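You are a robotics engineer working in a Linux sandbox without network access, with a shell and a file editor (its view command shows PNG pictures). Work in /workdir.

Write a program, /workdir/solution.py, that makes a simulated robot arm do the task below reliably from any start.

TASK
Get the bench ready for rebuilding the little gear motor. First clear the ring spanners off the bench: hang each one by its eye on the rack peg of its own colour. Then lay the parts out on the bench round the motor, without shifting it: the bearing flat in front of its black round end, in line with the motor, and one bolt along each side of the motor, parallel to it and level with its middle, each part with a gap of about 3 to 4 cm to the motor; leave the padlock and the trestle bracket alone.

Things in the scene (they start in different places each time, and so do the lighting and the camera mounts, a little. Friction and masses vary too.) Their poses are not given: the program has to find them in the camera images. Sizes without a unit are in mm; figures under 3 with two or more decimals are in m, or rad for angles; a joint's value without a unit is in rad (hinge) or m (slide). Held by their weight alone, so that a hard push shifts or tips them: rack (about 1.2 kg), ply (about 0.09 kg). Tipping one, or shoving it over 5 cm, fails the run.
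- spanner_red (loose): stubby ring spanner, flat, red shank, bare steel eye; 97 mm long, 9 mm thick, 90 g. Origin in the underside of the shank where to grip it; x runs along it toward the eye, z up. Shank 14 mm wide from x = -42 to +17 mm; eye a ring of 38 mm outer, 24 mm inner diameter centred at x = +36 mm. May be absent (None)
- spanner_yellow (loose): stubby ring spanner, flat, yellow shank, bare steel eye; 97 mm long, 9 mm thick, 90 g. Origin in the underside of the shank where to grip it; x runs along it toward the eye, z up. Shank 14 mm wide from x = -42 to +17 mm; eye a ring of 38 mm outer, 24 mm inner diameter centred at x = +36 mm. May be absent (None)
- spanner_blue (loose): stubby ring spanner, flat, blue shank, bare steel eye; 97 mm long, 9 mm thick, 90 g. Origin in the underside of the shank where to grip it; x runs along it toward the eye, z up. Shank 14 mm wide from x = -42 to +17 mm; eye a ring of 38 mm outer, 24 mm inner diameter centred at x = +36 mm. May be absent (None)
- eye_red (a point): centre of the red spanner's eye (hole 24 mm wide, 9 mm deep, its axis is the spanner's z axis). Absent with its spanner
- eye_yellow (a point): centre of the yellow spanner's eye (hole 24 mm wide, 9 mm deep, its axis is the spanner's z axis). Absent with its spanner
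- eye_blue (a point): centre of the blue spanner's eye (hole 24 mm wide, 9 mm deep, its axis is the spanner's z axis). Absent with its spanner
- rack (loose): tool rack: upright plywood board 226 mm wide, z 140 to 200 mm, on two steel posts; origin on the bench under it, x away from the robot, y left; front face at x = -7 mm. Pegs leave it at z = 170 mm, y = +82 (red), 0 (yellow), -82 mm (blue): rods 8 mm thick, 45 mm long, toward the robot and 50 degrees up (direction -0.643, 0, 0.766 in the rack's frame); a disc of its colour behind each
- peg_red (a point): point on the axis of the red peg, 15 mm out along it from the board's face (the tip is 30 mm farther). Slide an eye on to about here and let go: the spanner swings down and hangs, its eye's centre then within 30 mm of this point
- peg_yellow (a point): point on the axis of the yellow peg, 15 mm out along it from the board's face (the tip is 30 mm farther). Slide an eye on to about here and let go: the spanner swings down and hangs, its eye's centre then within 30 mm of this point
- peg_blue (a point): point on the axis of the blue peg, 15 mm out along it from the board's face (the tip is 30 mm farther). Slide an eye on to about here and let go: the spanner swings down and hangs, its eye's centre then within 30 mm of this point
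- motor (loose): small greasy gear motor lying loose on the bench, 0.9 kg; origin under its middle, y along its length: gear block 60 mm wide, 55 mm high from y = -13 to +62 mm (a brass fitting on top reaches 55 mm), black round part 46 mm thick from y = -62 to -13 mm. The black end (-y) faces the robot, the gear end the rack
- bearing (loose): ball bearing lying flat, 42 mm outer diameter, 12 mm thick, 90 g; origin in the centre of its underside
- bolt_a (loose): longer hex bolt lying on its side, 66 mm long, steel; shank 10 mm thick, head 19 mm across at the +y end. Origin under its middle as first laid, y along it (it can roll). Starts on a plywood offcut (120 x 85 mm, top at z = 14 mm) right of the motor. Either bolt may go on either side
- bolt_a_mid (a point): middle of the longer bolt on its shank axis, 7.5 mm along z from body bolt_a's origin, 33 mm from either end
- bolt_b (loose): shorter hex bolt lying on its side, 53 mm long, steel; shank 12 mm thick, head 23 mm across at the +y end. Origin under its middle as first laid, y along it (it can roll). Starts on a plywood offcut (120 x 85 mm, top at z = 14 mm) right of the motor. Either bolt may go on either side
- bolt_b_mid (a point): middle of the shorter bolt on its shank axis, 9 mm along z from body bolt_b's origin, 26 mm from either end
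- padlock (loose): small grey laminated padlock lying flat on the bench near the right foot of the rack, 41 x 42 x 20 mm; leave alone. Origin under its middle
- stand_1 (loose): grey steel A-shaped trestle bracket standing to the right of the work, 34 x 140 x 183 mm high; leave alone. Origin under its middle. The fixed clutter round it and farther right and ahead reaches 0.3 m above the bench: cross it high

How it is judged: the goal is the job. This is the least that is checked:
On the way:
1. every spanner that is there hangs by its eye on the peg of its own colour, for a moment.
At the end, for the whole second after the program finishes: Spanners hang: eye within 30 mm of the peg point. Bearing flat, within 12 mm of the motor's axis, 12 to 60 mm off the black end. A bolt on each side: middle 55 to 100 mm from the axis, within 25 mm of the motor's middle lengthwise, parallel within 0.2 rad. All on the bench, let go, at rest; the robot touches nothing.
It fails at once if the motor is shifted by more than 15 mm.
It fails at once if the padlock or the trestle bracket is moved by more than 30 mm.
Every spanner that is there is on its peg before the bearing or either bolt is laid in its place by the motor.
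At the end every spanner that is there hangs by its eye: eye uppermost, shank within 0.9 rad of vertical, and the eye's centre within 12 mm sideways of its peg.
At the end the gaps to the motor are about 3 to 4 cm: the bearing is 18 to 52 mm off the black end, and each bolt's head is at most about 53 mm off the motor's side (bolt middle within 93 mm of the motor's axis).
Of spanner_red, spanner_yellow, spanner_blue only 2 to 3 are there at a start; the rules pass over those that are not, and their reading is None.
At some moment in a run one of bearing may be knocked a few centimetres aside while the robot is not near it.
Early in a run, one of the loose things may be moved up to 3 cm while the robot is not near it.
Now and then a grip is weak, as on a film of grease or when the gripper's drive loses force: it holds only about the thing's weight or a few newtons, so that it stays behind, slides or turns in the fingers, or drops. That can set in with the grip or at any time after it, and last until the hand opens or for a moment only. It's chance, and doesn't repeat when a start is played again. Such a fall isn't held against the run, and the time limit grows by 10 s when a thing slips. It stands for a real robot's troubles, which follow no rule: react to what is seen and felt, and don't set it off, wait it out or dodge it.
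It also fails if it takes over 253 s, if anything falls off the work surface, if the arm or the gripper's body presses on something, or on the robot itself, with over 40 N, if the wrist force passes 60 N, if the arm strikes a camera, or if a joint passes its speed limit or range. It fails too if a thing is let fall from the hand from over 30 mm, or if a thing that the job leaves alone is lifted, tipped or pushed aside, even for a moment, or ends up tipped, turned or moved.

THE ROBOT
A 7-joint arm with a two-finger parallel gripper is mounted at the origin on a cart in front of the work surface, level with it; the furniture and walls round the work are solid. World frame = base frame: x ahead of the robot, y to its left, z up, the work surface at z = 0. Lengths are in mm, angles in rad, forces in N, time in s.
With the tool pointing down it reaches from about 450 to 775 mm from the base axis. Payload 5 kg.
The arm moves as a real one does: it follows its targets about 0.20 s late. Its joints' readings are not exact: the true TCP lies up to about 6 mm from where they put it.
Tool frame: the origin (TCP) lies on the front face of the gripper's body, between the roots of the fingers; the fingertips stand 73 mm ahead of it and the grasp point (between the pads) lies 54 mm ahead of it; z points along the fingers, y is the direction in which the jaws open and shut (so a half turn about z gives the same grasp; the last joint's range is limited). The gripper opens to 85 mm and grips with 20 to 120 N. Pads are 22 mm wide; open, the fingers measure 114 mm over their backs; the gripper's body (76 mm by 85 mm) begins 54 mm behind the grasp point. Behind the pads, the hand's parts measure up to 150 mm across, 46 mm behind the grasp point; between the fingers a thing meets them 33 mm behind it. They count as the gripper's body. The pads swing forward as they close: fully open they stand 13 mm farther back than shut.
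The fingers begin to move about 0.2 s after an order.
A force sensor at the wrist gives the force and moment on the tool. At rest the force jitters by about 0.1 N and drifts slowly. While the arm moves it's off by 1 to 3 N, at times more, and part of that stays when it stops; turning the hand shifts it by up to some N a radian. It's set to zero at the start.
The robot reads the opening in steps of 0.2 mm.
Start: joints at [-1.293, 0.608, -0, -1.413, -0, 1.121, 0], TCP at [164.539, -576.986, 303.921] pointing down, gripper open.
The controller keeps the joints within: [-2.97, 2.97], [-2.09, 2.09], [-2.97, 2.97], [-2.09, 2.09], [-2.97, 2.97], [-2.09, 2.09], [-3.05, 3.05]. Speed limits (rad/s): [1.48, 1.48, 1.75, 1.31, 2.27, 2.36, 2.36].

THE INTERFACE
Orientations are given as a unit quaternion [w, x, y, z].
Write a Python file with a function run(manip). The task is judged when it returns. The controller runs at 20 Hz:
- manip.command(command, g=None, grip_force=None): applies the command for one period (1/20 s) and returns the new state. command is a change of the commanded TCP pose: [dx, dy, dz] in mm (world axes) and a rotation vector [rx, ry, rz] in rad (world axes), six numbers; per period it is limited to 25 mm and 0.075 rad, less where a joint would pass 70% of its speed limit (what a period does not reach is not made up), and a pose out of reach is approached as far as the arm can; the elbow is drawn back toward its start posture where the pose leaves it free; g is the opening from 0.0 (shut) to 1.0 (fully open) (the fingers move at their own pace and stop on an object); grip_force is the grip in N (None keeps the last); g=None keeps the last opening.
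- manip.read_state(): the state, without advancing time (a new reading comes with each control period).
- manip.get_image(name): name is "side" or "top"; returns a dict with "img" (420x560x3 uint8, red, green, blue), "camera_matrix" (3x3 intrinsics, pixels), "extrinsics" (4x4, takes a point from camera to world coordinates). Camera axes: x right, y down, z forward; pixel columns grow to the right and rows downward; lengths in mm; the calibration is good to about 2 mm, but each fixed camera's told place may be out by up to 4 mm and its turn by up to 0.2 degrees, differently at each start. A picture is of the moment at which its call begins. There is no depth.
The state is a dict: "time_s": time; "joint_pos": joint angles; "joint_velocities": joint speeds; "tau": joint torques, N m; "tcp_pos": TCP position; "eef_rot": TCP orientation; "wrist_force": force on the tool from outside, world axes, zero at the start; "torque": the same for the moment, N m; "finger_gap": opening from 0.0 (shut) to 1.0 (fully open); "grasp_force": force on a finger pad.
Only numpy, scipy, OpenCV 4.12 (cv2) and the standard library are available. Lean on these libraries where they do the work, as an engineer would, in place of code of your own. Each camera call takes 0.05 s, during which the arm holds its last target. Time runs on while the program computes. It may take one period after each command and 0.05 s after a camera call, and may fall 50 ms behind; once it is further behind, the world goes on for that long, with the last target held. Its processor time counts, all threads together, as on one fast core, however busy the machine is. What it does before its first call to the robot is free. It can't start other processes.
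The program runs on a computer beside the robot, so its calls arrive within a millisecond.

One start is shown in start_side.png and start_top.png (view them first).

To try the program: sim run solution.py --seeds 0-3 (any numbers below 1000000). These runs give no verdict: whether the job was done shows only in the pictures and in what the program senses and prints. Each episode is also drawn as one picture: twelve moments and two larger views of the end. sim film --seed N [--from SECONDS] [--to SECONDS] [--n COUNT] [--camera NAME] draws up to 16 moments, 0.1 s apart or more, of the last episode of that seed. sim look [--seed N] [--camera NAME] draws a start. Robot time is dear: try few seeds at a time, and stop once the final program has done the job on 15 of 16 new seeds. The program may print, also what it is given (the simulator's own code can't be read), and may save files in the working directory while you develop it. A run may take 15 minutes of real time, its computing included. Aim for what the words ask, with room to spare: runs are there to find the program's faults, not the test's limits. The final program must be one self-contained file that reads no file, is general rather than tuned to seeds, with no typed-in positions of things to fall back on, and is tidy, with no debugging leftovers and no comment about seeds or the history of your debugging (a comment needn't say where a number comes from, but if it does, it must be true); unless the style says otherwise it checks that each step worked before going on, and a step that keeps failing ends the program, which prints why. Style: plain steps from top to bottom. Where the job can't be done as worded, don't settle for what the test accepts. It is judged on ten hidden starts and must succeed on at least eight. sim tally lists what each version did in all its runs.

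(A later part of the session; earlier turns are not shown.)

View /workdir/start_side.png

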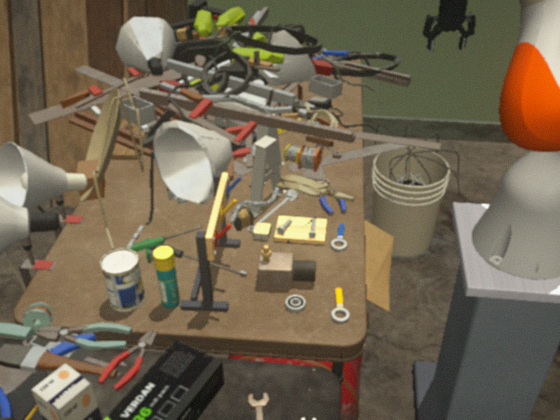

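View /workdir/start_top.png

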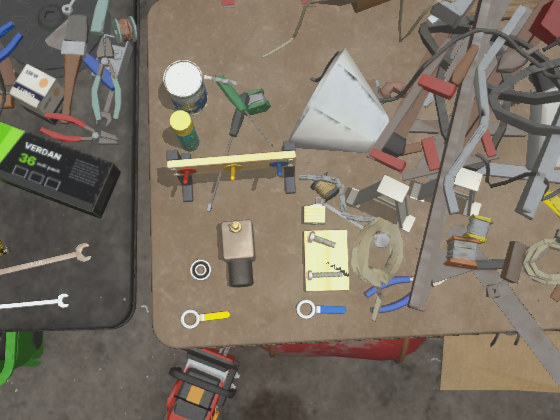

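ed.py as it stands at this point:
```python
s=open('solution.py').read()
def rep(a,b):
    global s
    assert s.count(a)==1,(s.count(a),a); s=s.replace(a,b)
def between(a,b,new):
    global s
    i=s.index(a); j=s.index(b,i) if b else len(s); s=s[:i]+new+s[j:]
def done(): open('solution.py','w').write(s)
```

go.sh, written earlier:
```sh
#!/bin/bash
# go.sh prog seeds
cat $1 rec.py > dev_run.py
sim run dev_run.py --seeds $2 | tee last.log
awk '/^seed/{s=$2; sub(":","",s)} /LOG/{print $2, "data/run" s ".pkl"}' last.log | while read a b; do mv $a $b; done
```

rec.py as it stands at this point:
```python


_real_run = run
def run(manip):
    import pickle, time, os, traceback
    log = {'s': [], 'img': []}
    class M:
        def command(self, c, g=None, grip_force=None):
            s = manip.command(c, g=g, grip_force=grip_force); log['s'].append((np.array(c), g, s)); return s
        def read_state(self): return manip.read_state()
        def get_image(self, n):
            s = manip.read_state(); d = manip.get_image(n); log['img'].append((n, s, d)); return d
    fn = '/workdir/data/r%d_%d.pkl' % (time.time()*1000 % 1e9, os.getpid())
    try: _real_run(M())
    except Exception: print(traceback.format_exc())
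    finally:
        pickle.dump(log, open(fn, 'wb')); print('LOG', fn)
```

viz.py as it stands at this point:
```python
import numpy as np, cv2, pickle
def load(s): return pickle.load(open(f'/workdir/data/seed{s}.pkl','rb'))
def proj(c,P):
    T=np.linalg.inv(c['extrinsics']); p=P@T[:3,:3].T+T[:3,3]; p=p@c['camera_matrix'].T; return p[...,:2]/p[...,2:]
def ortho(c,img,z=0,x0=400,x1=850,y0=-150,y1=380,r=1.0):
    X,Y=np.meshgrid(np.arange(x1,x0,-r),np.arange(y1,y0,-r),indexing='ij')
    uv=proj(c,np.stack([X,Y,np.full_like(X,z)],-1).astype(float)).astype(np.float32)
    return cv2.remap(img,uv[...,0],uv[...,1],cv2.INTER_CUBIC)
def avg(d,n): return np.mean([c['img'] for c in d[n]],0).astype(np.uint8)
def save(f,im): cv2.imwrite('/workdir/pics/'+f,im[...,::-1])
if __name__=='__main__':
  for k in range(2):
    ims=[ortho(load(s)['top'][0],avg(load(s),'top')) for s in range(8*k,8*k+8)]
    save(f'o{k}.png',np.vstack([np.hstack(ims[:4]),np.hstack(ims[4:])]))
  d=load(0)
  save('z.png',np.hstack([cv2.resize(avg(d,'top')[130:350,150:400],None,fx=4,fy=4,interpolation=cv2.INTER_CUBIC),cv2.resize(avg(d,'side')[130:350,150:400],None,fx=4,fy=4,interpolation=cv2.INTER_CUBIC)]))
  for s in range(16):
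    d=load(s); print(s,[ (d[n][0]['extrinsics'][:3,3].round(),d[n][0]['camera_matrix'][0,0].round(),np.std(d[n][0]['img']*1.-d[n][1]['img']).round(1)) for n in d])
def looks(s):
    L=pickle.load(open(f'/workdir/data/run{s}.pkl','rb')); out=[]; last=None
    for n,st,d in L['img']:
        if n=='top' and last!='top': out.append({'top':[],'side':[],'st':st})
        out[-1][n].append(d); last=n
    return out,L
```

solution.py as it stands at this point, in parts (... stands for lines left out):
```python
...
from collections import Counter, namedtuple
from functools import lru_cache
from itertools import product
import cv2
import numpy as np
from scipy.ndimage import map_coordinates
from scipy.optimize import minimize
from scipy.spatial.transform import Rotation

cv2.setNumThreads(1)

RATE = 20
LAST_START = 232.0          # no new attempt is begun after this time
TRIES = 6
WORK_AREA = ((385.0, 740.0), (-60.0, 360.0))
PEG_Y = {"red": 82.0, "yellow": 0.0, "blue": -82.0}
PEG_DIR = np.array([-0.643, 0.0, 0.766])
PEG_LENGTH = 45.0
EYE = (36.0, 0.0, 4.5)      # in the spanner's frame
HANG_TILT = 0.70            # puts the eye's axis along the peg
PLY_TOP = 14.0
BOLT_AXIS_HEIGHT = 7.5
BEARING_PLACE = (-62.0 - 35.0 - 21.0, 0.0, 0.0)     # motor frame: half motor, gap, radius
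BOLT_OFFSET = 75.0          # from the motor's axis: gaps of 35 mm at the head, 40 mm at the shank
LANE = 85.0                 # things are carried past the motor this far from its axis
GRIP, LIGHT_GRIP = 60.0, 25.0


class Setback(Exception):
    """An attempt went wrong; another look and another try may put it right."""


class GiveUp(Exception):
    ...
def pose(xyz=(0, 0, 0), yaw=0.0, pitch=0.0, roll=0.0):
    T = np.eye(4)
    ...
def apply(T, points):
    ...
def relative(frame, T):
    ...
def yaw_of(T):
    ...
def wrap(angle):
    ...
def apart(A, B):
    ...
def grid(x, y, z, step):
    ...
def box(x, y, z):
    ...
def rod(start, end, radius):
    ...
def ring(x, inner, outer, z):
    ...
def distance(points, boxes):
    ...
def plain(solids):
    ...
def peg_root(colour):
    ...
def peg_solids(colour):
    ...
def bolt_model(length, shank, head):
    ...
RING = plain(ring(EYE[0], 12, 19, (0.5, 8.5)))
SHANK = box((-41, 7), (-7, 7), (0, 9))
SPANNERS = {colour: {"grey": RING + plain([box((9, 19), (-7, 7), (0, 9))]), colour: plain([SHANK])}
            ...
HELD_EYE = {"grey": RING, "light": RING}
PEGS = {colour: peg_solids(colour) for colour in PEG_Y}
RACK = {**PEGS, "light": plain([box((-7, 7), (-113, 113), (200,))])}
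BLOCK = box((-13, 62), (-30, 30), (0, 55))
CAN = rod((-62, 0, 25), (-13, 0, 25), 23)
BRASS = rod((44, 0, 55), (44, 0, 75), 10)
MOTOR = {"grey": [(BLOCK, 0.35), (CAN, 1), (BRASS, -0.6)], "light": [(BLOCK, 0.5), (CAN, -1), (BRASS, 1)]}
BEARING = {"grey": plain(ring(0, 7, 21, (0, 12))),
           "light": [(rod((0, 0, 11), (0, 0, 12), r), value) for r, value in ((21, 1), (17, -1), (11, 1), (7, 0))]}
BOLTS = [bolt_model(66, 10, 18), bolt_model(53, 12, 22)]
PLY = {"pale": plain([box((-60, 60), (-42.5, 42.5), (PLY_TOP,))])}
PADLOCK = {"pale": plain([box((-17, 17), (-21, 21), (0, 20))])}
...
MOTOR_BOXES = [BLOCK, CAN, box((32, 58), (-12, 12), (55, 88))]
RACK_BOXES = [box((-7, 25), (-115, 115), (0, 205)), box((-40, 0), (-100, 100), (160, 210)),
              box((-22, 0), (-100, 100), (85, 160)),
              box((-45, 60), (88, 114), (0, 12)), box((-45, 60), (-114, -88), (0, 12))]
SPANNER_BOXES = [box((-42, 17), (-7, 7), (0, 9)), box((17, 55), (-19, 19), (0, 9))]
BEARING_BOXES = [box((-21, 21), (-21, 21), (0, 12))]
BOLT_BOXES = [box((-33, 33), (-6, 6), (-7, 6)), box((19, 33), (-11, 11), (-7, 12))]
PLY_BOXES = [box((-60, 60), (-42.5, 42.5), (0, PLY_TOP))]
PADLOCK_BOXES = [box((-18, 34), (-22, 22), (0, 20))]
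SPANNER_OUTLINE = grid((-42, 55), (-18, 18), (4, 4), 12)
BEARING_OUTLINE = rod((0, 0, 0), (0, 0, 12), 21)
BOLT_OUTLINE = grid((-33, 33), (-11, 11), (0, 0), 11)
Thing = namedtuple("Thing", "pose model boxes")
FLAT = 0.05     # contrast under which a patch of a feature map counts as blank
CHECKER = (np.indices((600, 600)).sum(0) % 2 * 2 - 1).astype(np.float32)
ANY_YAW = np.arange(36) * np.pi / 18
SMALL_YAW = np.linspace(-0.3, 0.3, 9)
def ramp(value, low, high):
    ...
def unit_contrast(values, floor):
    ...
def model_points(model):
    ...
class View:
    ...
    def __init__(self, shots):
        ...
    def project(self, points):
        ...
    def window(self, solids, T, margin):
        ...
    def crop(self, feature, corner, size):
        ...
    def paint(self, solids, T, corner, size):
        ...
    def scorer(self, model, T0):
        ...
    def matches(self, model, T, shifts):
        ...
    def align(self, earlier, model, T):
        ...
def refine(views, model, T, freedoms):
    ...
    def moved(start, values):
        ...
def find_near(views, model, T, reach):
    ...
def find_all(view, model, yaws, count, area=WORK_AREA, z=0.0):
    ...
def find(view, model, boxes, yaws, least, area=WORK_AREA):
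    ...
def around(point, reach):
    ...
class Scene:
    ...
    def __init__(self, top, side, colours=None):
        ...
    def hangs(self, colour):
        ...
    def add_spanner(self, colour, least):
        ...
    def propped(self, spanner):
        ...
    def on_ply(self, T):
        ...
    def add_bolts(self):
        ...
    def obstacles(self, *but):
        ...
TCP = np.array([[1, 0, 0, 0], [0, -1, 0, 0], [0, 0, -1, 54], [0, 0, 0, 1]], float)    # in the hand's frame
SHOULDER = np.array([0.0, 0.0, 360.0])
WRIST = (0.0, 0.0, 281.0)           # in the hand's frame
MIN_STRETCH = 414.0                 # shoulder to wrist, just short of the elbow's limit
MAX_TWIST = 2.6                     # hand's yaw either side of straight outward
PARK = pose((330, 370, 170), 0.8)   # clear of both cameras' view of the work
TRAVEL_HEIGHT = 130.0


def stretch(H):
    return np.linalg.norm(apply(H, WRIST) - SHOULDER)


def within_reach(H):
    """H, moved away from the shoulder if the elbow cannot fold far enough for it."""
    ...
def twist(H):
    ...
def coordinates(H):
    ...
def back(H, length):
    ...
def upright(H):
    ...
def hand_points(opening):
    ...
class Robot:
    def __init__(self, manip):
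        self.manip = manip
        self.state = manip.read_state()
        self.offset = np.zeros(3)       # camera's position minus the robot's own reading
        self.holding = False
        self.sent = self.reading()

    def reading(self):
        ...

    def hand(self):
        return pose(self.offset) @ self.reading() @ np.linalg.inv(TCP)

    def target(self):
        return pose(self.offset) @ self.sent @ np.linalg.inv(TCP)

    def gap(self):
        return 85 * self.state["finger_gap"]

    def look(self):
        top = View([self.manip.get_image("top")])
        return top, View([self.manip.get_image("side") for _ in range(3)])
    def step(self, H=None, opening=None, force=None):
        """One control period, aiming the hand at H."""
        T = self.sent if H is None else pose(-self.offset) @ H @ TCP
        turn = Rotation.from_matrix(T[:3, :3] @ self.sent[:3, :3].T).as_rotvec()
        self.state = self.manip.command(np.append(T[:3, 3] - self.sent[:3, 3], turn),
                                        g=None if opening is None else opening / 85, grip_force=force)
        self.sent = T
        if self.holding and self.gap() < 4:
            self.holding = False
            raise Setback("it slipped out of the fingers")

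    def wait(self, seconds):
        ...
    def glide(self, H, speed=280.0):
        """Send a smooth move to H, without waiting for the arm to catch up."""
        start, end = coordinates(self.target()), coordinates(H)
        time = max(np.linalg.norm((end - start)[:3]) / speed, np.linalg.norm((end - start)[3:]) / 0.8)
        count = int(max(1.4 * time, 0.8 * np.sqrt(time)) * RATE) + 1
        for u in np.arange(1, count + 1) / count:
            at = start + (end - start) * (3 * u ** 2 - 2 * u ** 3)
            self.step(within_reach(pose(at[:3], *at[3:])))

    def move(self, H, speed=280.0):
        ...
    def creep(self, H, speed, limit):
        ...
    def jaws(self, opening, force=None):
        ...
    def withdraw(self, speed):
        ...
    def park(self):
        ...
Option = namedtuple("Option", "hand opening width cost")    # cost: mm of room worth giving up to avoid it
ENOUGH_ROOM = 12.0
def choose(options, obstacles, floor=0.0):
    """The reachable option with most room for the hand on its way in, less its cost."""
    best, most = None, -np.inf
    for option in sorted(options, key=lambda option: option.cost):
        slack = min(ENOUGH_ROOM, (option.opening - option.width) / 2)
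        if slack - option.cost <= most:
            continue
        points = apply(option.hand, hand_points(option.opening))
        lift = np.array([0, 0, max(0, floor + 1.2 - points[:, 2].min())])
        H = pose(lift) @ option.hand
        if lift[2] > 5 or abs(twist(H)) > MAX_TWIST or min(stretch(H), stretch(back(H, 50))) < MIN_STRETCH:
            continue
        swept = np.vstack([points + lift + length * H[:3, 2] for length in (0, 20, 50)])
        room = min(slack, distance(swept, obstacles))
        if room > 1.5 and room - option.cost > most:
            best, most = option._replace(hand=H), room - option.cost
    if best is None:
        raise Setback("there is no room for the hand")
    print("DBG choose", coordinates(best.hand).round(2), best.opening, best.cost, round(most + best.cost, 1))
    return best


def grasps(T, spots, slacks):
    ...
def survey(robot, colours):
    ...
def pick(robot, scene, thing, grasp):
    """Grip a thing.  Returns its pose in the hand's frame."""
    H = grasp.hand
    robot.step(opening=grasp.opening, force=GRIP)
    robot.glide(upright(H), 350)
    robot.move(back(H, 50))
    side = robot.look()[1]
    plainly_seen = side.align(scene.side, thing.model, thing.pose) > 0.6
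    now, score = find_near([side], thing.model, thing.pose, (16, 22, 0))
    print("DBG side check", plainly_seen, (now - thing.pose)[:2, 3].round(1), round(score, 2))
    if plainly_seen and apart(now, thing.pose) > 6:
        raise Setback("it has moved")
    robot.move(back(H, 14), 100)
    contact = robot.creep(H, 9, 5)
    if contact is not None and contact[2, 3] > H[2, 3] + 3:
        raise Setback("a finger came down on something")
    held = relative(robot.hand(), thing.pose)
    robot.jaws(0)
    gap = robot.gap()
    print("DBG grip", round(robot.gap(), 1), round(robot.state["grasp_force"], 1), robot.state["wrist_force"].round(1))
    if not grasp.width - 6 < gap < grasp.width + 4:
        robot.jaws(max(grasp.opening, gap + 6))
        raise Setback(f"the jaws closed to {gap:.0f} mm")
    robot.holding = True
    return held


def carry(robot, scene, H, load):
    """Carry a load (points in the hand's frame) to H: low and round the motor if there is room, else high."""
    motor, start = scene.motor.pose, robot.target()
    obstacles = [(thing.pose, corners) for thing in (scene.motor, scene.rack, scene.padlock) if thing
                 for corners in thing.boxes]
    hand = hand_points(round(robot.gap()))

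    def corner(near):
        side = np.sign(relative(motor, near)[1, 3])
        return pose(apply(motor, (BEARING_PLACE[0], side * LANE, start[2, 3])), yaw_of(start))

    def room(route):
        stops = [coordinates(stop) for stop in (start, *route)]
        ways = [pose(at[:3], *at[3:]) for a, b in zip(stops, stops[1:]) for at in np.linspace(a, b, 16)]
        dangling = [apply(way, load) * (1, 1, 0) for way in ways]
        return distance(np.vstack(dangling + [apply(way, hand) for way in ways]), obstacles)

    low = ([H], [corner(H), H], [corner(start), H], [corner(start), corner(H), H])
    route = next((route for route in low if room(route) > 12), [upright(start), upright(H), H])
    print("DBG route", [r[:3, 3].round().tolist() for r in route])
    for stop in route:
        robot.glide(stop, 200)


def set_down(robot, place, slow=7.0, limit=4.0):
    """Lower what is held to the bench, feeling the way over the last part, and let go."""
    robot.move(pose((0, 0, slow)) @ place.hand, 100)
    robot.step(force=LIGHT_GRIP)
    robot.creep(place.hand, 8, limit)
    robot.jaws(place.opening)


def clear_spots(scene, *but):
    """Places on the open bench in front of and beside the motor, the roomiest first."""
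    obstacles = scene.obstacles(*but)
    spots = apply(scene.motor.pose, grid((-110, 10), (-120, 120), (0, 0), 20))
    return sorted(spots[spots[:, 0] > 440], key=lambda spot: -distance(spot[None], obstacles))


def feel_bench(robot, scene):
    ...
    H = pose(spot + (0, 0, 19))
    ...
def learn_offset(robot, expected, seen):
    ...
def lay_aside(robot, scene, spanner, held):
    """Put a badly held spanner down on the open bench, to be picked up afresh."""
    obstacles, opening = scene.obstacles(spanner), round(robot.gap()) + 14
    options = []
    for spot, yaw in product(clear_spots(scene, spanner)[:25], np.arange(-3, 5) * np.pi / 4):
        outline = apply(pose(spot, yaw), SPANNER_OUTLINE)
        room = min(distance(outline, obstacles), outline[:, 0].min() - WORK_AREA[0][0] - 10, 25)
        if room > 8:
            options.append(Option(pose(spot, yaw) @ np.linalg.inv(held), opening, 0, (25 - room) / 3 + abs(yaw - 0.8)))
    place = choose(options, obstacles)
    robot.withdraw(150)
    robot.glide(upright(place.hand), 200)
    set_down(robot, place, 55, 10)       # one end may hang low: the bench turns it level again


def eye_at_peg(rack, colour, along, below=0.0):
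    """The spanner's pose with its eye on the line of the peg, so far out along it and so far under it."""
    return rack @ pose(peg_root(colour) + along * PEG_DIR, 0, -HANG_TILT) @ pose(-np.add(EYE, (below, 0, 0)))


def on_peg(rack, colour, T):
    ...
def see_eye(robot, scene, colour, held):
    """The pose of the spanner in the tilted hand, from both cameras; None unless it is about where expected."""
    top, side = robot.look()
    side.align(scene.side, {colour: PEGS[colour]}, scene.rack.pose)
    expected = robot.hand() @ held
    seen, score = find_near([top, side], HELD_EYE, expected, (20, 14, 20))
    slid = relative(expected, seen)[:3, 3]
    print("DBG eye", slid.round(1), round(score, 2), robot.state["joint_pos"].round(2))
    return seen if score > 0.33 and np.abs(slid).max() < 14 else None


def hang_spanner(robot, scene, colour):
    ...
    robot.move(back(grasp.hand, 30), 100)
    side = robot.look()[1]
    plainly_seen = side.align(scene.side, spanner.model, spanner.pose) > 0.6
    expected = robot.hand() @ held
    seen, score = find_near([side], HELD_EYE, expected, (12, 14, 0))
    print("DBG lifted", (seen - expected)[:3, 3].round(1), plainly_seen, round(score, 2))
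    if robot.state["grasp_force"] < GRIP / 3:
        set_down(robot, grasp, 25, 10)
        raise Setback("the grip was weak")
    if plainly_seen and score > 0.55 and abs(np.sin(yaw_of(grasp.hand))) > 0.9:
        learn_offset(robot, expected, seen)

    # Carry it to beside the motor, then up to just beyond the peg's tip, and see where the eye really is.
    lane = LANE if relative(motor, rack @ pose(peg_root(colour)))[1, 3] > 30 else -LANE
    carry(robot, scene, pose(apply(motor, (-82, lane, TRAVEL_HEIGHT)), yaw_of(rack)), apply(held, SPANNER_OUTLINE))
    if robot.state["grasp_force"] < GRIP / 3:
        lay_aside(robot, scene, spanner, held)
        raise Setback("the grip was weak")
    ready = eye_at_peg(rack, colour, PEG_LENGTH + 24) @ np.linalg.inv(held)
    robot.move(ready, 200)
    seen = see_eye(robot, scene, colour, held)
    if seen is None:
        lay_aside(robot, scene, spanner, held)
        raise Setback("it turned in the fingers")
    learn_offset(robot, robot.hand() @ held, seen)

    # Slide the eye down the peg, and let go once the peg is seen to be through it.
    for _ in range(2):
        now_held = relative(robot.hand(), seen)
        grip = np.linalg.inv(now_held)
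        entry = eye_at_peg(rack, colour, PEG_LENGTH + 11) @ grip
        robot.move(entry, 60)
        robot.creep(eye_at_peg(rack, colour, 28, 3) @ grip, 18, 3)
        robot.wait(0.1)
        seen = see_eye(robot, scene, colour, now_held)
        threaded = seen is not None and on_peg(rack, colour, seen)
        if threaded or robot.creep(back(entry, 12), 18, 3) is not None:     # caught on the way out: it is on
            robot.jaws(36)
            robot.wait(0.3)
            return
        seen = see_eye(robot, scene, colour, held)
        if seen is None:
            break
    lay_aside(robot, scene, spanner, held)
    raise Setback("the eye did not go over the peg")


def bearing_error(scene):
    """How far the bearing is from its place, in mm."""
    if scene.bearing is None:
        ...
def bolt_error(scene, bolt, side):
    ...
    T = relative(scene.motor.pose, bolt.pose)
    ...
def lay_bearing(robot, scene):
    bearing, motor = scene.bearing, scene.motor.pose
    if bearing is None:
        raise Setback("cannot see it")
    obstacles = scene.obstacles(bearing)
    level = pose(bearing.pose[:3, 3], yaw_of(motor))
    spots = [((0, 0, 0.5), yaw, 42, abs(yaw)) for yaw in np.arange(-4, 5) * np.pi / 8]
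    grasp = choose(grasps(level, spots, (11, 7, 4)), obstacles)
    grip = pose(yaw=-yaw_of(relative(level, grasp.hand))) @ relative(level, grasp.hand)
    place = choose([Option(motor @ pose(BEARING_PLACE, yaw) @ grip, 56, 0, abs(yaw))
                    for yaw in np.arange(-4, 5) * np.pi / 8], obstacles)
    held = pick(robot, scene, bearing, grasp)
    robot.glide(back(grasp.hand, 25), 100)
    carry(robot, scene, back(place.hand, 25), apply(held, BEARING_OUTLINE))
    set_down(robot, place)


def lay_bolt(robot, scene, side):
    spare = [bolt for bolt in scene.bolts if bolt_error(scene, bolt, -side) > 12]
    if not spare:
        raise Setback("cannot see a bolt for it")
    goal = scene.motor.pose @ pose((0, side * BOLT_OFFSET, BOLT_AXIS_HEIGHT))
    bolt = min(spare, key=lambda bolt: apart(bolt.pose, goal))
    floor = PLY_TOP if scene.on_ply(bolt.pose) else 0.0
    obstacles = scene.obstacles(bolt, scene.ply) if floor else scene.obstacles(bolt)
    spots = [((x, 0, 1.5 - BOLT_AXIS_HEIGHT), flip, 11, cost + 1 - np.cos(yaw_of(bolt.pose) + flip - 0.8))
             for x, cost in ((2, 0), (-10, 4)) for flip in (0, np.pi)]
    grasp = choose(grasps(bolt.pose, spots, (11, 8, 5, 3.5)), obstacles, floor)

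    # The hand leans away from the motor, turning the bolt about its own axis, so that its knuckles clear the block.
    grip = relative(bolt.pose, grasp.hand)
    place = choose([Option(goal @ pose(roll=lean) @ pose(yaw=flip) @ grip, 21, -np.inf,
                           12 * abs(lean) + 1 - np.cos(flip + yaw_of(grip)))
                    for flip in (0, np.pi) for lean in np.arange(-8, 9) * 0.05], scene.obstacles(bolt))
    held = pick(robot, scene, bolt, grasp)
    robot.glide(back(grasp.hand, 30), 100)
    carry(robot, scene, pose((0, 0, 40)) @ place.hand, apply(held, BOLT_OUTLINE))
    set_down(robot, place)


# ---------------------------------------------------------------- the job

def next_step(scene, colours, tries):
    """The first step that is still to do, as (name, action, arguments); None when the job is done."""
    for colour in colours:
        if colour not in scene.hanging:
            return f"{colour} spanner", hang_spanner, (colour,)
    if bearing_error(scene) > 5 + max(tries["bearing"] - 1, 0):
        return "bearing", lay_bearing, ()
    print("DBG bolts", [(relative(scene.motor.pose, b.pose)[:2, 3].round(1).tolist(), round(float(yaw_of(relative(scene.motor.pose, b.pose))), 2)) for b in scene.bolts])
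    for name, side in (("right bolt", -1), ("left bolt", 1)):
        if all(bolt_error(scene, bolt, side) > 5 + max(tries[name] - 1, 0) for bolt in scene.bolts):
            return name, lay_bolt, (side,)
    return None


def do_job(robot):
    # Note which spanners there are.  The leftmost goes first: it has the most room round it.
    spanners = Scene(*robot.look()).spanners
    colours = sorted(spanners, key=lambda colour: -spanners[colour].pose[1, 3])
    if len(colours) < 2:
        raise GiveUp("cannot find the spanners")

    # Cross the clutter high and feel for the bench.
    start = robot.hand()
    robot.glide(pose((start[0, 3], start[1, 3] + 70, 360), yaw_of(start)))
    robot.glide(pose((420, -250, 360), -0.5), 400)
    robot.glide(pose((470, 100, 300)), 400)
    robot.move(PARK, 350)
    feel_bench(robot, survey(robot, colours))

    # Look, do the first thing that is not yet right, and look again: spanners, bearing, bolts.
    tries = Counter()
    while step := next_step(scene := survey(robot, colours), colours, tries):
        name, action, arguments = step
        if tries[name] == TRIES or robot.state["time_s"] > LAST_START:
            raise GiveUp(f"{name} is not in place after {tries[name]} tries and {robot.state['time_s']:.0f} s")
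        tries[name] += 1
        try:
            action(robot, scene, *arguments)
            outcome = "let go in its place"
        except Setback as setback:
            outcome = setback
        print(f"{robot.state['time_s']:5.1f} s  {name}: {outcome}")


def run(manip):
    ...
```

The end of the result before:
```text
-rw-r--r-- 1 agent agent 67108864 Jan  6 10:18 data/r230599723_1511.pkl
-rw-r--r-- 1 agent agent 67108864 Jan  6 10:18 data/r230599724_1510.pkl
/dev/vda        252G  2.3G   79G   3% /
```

```bash
cd /workdir; python3 - <<'E'
from ed import *
import ed
between('def stretch(H)','def twist','')
rep('''    def gap(self):''','''    def beyond_reach(self, H):
        """The shift away from the shoulder that H needs for the elbow to stay within its limit."""
        arm = apply(H, WRIST) - self.offset - SHOULDER
        return arm * max(MIN_STRETCH / np.linalg.norm(arm) - 1, 0)

    def reaches(self, *poses):
        return not any(self.beyond_reach(H).any() or abs(twist(H)) > MAX_TWIST for H in poses)

    def gap(self):''')
rep('''            self.step(within_reach(pose(at[:3], *at[3:])))
''','''            way = pose(at[:3], *at[3:])
            self.step(pose(self.beyond_reach(way)) @ way)
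''')
rep('abs(twist(H)) > MAX_TWIST or min(stretch(H), stretch(back(H, 50))) < MIN_STRETCH','not robot.reaches(H, back(H, 50))')
ed.s=ed.s.replace('choose(','choose(robot, ')
rep('''def eye_at_peg(rack, colour, along, below=0.0):''','''def eye_at_peg(rack, colour, tilt, along, below=0.0):''')
rep('0, -HANG_TILT) @','0, -tilt) @')
rep('''    ready = eye_at_peg(rack, colour, PEG_LENGTH + 24) @ np.linalg.inv(held)
    robot.move(ready, 200)
''','''    for tilt in np.arange(HANG_TILT, 0.4, -0.04):
        ready = eye_at_peg(rack, colour, tilt, PEG_LENGTH + 24) @ np.linalg.inv(held)
        if robot.reaches(ready):
            break
    robot.move(ready, 200)
''')
rep('eye_at_peg(rack, colour, PEG_LENGTH + 11)','eye_at_peg(rack, colour, tilt, PEG_LENGTH + 11)')
rep('eye_at_peg(rack, colour, 28, 3)','eye_at_peg(rack, colour, tilt, 28, 3)')
rep('''    print("DBG eye",''','''    rack, _ = find_near([top], RACK, scene.rack.pose, (34, 34, 0))
    print("DBG eye", round(apart(rack, scene.rack.pose), 1),''')
rep('''    return seen if score > 0.33 and np.abs(slid).max() < 14 else None''','''    return seen if score > 0.3 and np.abs(slid).max() < 14 and apart(rack, scene.rack.pose) < 6 else None''')
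rep('None unless it is about where expected.','None unless it and the rack are as expected.')
rep('"it turned in the fingers"','"the eye or the peg was not where it should be"')
# felt slips
rep('''        self.holding = False
        self.sent''','''        self.held_gap = None            # the gap at which the jaws closed on what they hold
        self.slid = False               # whether that thing has been felt to move in the fingers
        self.sent''')
rep('''        if self.holding and self.gap() < 4:
            self.holding = False
            raise Setback("it slipped out of the fingers")''','''        if self.held_gap is not None:
            self.slid |= abs(self.gap() - self.held_gap) > 1
            if self.gap() < 3:
                self.held_gap = None
                raise Setback("it slipped out of the fingers")''')
rep('''        self.holding = False
        self.step(opening''','''        self.held_gap = None
        self.step(opening''')
rep('robot.holding = True','robot.held_gap, robot.slid = gap, False')
between('def set_down','def clear_spots','''def set_down(robot, place, low_end):
    """Lower what is held to the bench, feeling the way over the last part, and let go.

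    A thing that has turned in the fingers may reach down by low_end; the bench turns it level again.
    """
    slow, limit = (low_end, 10) if robot.slid else (9, 4)
    robot.move(pose((0, 0, slow)) @ place.hand, 100)
    robot.step(force=LIGHT_GRIP)
    robot.creep(place.hand, 8, limit)
    robot.jaws(place.opening)


''')
rep('''    set_down(robot, place, 55, 10)       # one end may hang low: the bench turns it level again''','''    set_down(robot, place, 55)''')
rep('''        set_down(robot, grasp, 25, 10)''','''        robot.slid = True
        set_down(robot, grasp, 30)''')
rep('''BEARING_OUTLINE))
    set_down(robot, place)''','''BEARING_OUTLINE))
    set_down(robot, place, 22)''')
rep('''BOLT_OUTLINE))
    set_down(robot, place)''','''BOLT_OUTLINE))
    set_down(robot, place, 32)''')
rep('''    if seen is None:
        lay_aside''','''    if seen is None:
        robot.slid = True
        lay_aside''')
rep('''        if seen is None:
            break
''','''        if seen is None:
            break
    robot.slid = True
''')
rep('60.0, 25.0','60.0, 22.0')
rep('((385.0, 740.0)','((375.0, 740.0)')
rep('WORK_AREA[0][0] - 10','WORK_AREA[0][0] - 20')
rep('''    route = next((route for route in low if room(route) > 12), [upright''','''    enough = min(ENOUGH_ROOM, 0.8 * room([start]), 0.8 * room([start, H][1:]) + ENOUGH_ROOM)
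    route = next((route for route in low if room(route) > enough), [upright''')
rep(', 0.8 * room([start, H][1:]) + ENOUGH_ROOM)',')')
between('def next_step','def do_job','''def next_step(scene, colours, tries):
    """The first step that is still to do, as (name, action, arguments); None when the job is done."""
    for colour in colours:
        if colour not in scene.hanging:
            return f"{colour} spanner", hang_spanner, (colour,)

    def allowed(name):
        return 5 + max(tries[name] - 1, 0)      # in mm; a little more for a part that has been laid again

    print("DBG bolts", [(relative(scene.motor.pose, b.pose)[:2, 3].round(1).tolist(), round(float(yaw_of(relative(scene.motor.pose, b.pose))), 2)) for b in scene.bolts])
    steps = [(name, lay_bolt, (side,)) for name, side in (("right bolt", -1), ("left bolt", 1))
             if all(bolt_error(scene, bolt, side) > allowed(name) for bolt in scene.bolts)]
    if bearing_error(scene) > allowed("bearing"):
        place = apply(scene.motor.pose, BEARING_OUTLINE + BEARING_PLACE)
        bolt_in_the_way = distance(place, [(bolt.pose, corners) for bolt in scene.bolts for corners in bolt.boxes]) < 6
        steps.insert(len(steps) if bolt_in_the_way else 0, ("bearing", lay_bearing, ()))
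    return steps[0] if steps else None


''')
done()
E
cat > rec.py <<'E'


_real_run = run
def run(manip):
    import pickle, time, os, traceback
    np.set_printoptions(suppress=True, linewidth=200)
    log = {'s': [], 'img': []}; w = {'f': 0, 'g': 85, 'weak': False}
    class M:
        def command(self, c, g=None, grip_force=None):
            s = manip.command(c, g=g, grip_force=grip_force); log['s'].append((np.array(c), g, s))
            if g is not None: w['g'] = g; w['f'] = 0
            w['f'] = max(w['f'], s['grasp_force'])
            weak = w['g'] == 0 and w['f'] > 40 and s['grasp_force'] < 15
            if weak != w['weak']: print('WEAK' if weak else 'weak over', round(s['time_s'], 2), s['tcp_pos'].round(), round(s['finger_gap']*85, 1))
            w['weak'] = weak
            return s
        def read_state(self): return manip.read_state()
        def get_image(self, n):
            s = manip.read_state(); d = manip.get_image(n); log['img'].append((n, s, dict(d, img=d['img'][110:380, 110:420].copy()))); return d
    fn = '/workdir/data/r%d_%d.pkl' % (time.time()*1000 % 1e9, os.getpid())
    try: _real_run(M())
    except Exception: print(traceback.format_exc())
    finally:
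        log['img'] = log['img'][-230:]
        pickle.dump(log, open(fn, 'wb')); print('LOG', fn)
E
sed -i "s|        if n=='top' and last|        if d['img'].shape[0]<420: im=np.zeros((420,560,3),np.uint8)+100; im[110:380,110:420]=d['img']; d['img']=im\n&|" viz.py
time ./go.sh solution.py 4-11 >/dev/null; grep -vE "DBG (hang|side|offset|route|on peg|choose|bearing|bolts|lifted|grip)|LOG|printed|drawn" last.log; sim tally | tail -2
```

```text
seed 4: ran (112.42 s, 7.52 s of it while the program computed)
  peaks (forces smoothed over 0.04 s; joint_speed as a share of its limit): {'wrist_N': 17.63, 'joint_speed': 0.67}
    DBG contact [-1.7  0.1 10.2] short [ 0.   0.  11.5]
    DBG touch [491. 116.   0.] [ 0.          0.         -2.46254656]
    DBG eye 0.0 [-1.8  3.   0.9] 0.58 [ 1.09  0.64 -0.88 -2.   -0.22  0.18  0.8 ]
    DBG eye 0.2 [ 0.2 -0.1  1.3] 0.44 [ 0.99  0.73 -0.81 -1.95 -0.21  0.12  0.8 ]
     34.9 s  blue spanner: let go in its place
    DBG eye 0.2 [-0.4  0.1 -0.5] 0.6 [ 1.12  0.65 -0.71 -1.86 -0.17  0.19  0.87]
    DBG eye 0.3 [-1.2  0.  -0.8] 0.54 [ 1.04  0.73 -0.65 -1.81 -0.18  0.14  0.88]
     56.2 s  red spanner: let go in its place
     74.5 s  bearing: let go in its place
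     89.7 s  right bolt: let go in its place
    107.3 s  left bolt: let go in its place
    Done: the spanners hang and the parts are laid out.
seed 5: ran (131.57 s, 8.43 s of it while the program computed)
  peaks (forces smoothed over 0.04 s; joint_speed as a share of its limit): {'wrist_N': 16.25, 'joint_speed': 0.61}
    DBG contact [-0.8 -0.4  6.2] short [ 0.  -0.  11.6]
    DBG touch [511. 108.   0.] [ 0.          0.         -2.60306403]
    DBG eye 0.0 [0.9 0.6 2.5] 0.5 [ 0.68  0.5  -0.54 -2.02  0.02  0.02  0.25]
    DBG eye 0.2 [-0.5  0.3 -0.4] 0.44 [ 0.59  0.6  -0.46 -1.97  0.02 -0.04  0.26]
     34.4 s  blue spanner: let go in its place
    DBG eye 0.3 [ 0.  -0.2  1.5] 0.67 [ 0.74  0.51 -0.48 -1.99  0.08  0.03  0.28]
    DBG eye 0.2 [-1.1  0.3 -0.5] 0.59 [ 0.66  0.6  -0.41 -1.93  0.04 -0.02  0.31]
     54.8 s  yellow spanner: let go in its place
    WEAK 68.13 [554. 253.  76.] 41.0
     68.7 s  bearing: it slipped out of the fingers
    weak over 75.08 [332. 370. 227.] 0.0
    WEAK 89.12 [436. 200.  83.] 41.2
    weak over 89.17 [436. 200.  82.] 40.2
    DBG contact [-1.6 -0.1  6.1] short [-0.  -0.   3.4]
     90.4 s  bearing: let go in its place
    107.1 s  right bolt: let go in its place
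    126.4 s  left bolt: let go in its place
    Done: the spanners hang and the parts are laid out.
seed 6: ran (130.27 s, 9.47 s of it while the program computed)
  peaks (forces smoothed over 0.04 s; joint_speed as a share of its limit): {'wrist_N': 15.45, 'joint_speed': 0.66}
    DBG contact [-0.7 -0.1  5.6] short [ 0.   0.  11.6]
    DBG touch [510. 108.   0.] [ 0.          0.         -2.60023645]
    DBG eye 0.0 [ 1.7 -0.5  0.5] 0.55 [ 0.54  0.45 -0.39 -2.05  0.08 -0.01  0.18]
    DBG eye 0.1 [-0.2  0.2 -0.5] 0.49 [ 0.47  0.55 -0.32 -2.    0.05 -0.07  0.22]
     34.7 s  blue spanner: let go in its place
    DBG eye 0.0 [-0.3  1.3 -0.5] 0.65 [ 1.06  0.63 -0.66 -1.86 -0.14  0.17  0.77]
    DBG eye 0.0 [-0.8  0.1 -0.7] 0.56 [ 0.97  0.71 -0.6  -1.82 -0.14  0.12  0.77]
     56.6 s  red spanner: let go in its place
    DBG eye 0.4 [ 1.1 -0.6 -2.8] 0.61 [ 0.88  0.53 -0.6  -1.99  0.06  0.06  0.4 ]
    DBG eye 0.0 [-1.3  0.  -0.2] 0.61 [ 0.79  0.62 -0.52 -1.94  0.02  0.    0.45]
     77.0 s  yellow spanner: let go in its place
     91.6 s  bearing: let go in its place
    107.4 s  right bolt: let go in its place
    125.3 s  left bolt: let go in its place
    Done: the spanners hang and the parts are laid out.
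seed 7: ran (82.04 s, 7.24 s of it while the program computed)
  peaks (forces smoothed over 0.04 s; joint_speed as a share of its limit): {'wrist_N': 13.65, 'joint_speed': 0.65}
    DBG contact [-0.6 -0.6  4.8] short [-0.  -0.  11.6]
    DBG touch [508. 109.   0.] [ 0.          0.         -2.59857593]
    DBG eye 0.2 [-1.7  2.6  0.8] 0.58 [ 1.1   0.66 -0.67 -1.81 -0.15  0.21  0.83]
    DBG eye 0.2 [-1.2  0.1 -0.9] 0.52 [ 1.    0.74 -0.61 -1.76 -0.18  0.16  0.86]
     34.7 s  red spanner: let go in its place
    DBG eye 0.0 [ 2.1 -1.7  1.5] 0.49 [ 0.69  0.48 -0.5  -2.04  0.08  0.01  0.27]
    DBG eye 0.0 [-0.3  0.6 -0.5] 0.46 [ 0.6   0.58 -0.42 -1.99  0.05 -0.05  0.31]
     56.2 s  blue spanner: let go in its place
    DBG eye 0.1 [-0.8  1.3  2.2] 0.55 [ 0.98  0.58 -0.66 -1.95 -0.02  0.1   0.57]
    DBG eye 0.4 [-0.9  0.   0.1] 0.52 [ 0.87  0.67 -0.58 -1.89 -0.04  0.05  0.6 ]
     76.5 s  yellow spanner: let go in its place
    Stopped: cannot find the rack and the motor
seed 8: ran (69.64 s, 13.54 s of it while the program computed)
  peaks (forces smoothed over 0.04 s; joint_speed as a share of its limit): {'wrist_N': 13.35, 'joint_speed': 0.54}
    DBG contact [-1.3 -0.   7.1] short [ 0.  -0.  11.4]
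    DBG touch [486. 102.   0.] [ 0.         0.        -2.4293223]
    DBG eye 0.0 [ 1.1  0.2 -1.7] 0.64 [ 1.05  0.61 -0.63 -1.88 -0.12  0.14  0.7 ]
    DBG eye 0.3 [-1.1  0.1 -0. ] 0.59 [ 0.98  0.69 -0.57 -1.83 -0.12  0.09  0.7 ]
     33.6 s  red spanner: let go in its place
    DBG eye 0.0 [ 1.7 -0.9 -0.2] 0.6 [ 0.47  0.44 -0.29 -2.05  0.11 -0.02  0.09]
    DBG eye 0.1 [-1.1 -0.  -1. ] 0.56 [ 0.41  0.55 -0.24 -1.99  0.06 -0.08  0.14]
     54.2 s  blue spanner: let go in its place
     57.8 s  blue spanner: cannot see it
     59.6 s  blue spanner: cannot see it
     61.4 s  blue spanner: cannot see it
     63.2 s  blue spanner: cannot see it
     65.0 s  blue spanner: cannot see it
    Stopped: blue spanner is not in place after 6 tries and 67 s
seed 9: ran (52.29 s, 13.79 s of it while the program computed)
  peaks (forces smoothed over 0.04 s; joint_speed as a share of its limit): {'wrist_N': 11.54, 'joint_speed': 0.49}
    DBG contact [-2.2 -0.6  9.7] short [ 0.   0.  11.7]
    DBG touch [522. 109.   0.] [ 0.          0.         -2.65188767]
    DBG eye 0.0 [-0.9  1.2  0.9] 0.49 [ 0.35  0.44 -0.21 -2.03  0.14 -0.02 -0.  ]
    DBG eye 0.2 [-1.1  0.1 -1.6] 0.43 [ 0.3   0.55 -0.17 -1.97  0.06 -0.07  0.08]
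     35.1 s  blue spanner: let go in its place
     38.8 s  blue spanner: cannot see it
     40.9 s  blue spanner: cannot see it
     42.9 s  blue spanner: cannot see it
     44.9 s  blue spanner: cannot see it
     47.0 s  blue spanner: cannot see it
    Stopped: blue spanner is not in place after 6 tries and 49 s
seed 10: ran (99.83 s, 14.18 s of it while the program computed)
  peaks (forces smoothed over 0.04 s; joint_speed as a share of its limit): {'wrist_N': 14.04, 'joint_speed': 0.61}
    DBG contact [-2.2 -0.5 10.4] short [ 0.   0.  11.7]
    DBG touch [524. 107.   0.] [ 0.          0.         -2.65847723]
    WEAK 24.93 [428. 238.  78.] 13.8
     25.2 s  red spanner: it slipped out of the fingers
    weak over 29.79 [330. 370. 227.] 0.0
    WEAK 36.29 [427. 238.  92.] 13.6
    weak over 36.34 [427. 238.  96.] 12.4
    DBG eye 0.0 [-4.6  2.5 -3.5] 0.68 [ 1.05  0.63 -0.65 -1.86 -0.11  0.16  0.72]
    DBG eye 0.2 [-0.7  0.1 -1. ] 0.53 [ 0.96  0.7  -0.59 -1.81 -0.13  0.12  0.74]
     45.6 s  red spanner: let go in its place
    DBG eye 0.3 [-0.1 -1.1  0.7] 0.68 [ 0.84  0.53 -0.57 -1.98  0.01  0.05  0.43]
    DBG eye 0.2 [-0.7  0.2 -0.3] 0.57 [ 0.75  0.63 -0.49 -1.92 -0.01  0.    0.45]
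     66.2 s  yellow spanner: let go in its place
    DBG eye 0.4 [-1.3 -0.3 -0.1] 0.6 [ 0.49  0.45 -0.34 -2.04  0.1  -0.01  0.12]
    DBG eye 0.2 [-0.4  0.4 -0.4] 0.48 [ 0.42  0.55 -0.28 -1.99  0.05 -0.06  0.18]
     86.1 s  blue spanner: let go in its place
     89.7 s  blue spanner: cannot see it
     91.2 s  blue spanner: cannot see it
     92.7 s  blue spanner: cannot see it
     94.2 s  blue spanner: cannot see it
     95.8 s  blue spanner: cannot see it
    Stopped: blue spanner is not in place after 6 tries and 97 s
seed 11: stopped at 24.62 s: the force at the wrist passed 60 N (24.62 s, 4.72 s of it while the program computed)
  peaks (forces smoothed over 0.04 s; joint_speed as a share of its limit): {'wrist_N': 60.77, 'joint_speed': 0.47}
    DBG contact [-2.9 -0.4 12.6] short [ 0.   0.  11.5]
    DBG touch [503. 115.   0.] [ 0.          0.         -2.52056077]
8 run
version 7, dev_run.py: 8 runs, on seeds 4-11; peak wrist force 61 N, highest fall 4 mm, largest shift of a thing to be left alone 0 mm
The program as it stands hasn't run.

real	4m30.626s
user	0m0.029s
sys	0m0.016s
```

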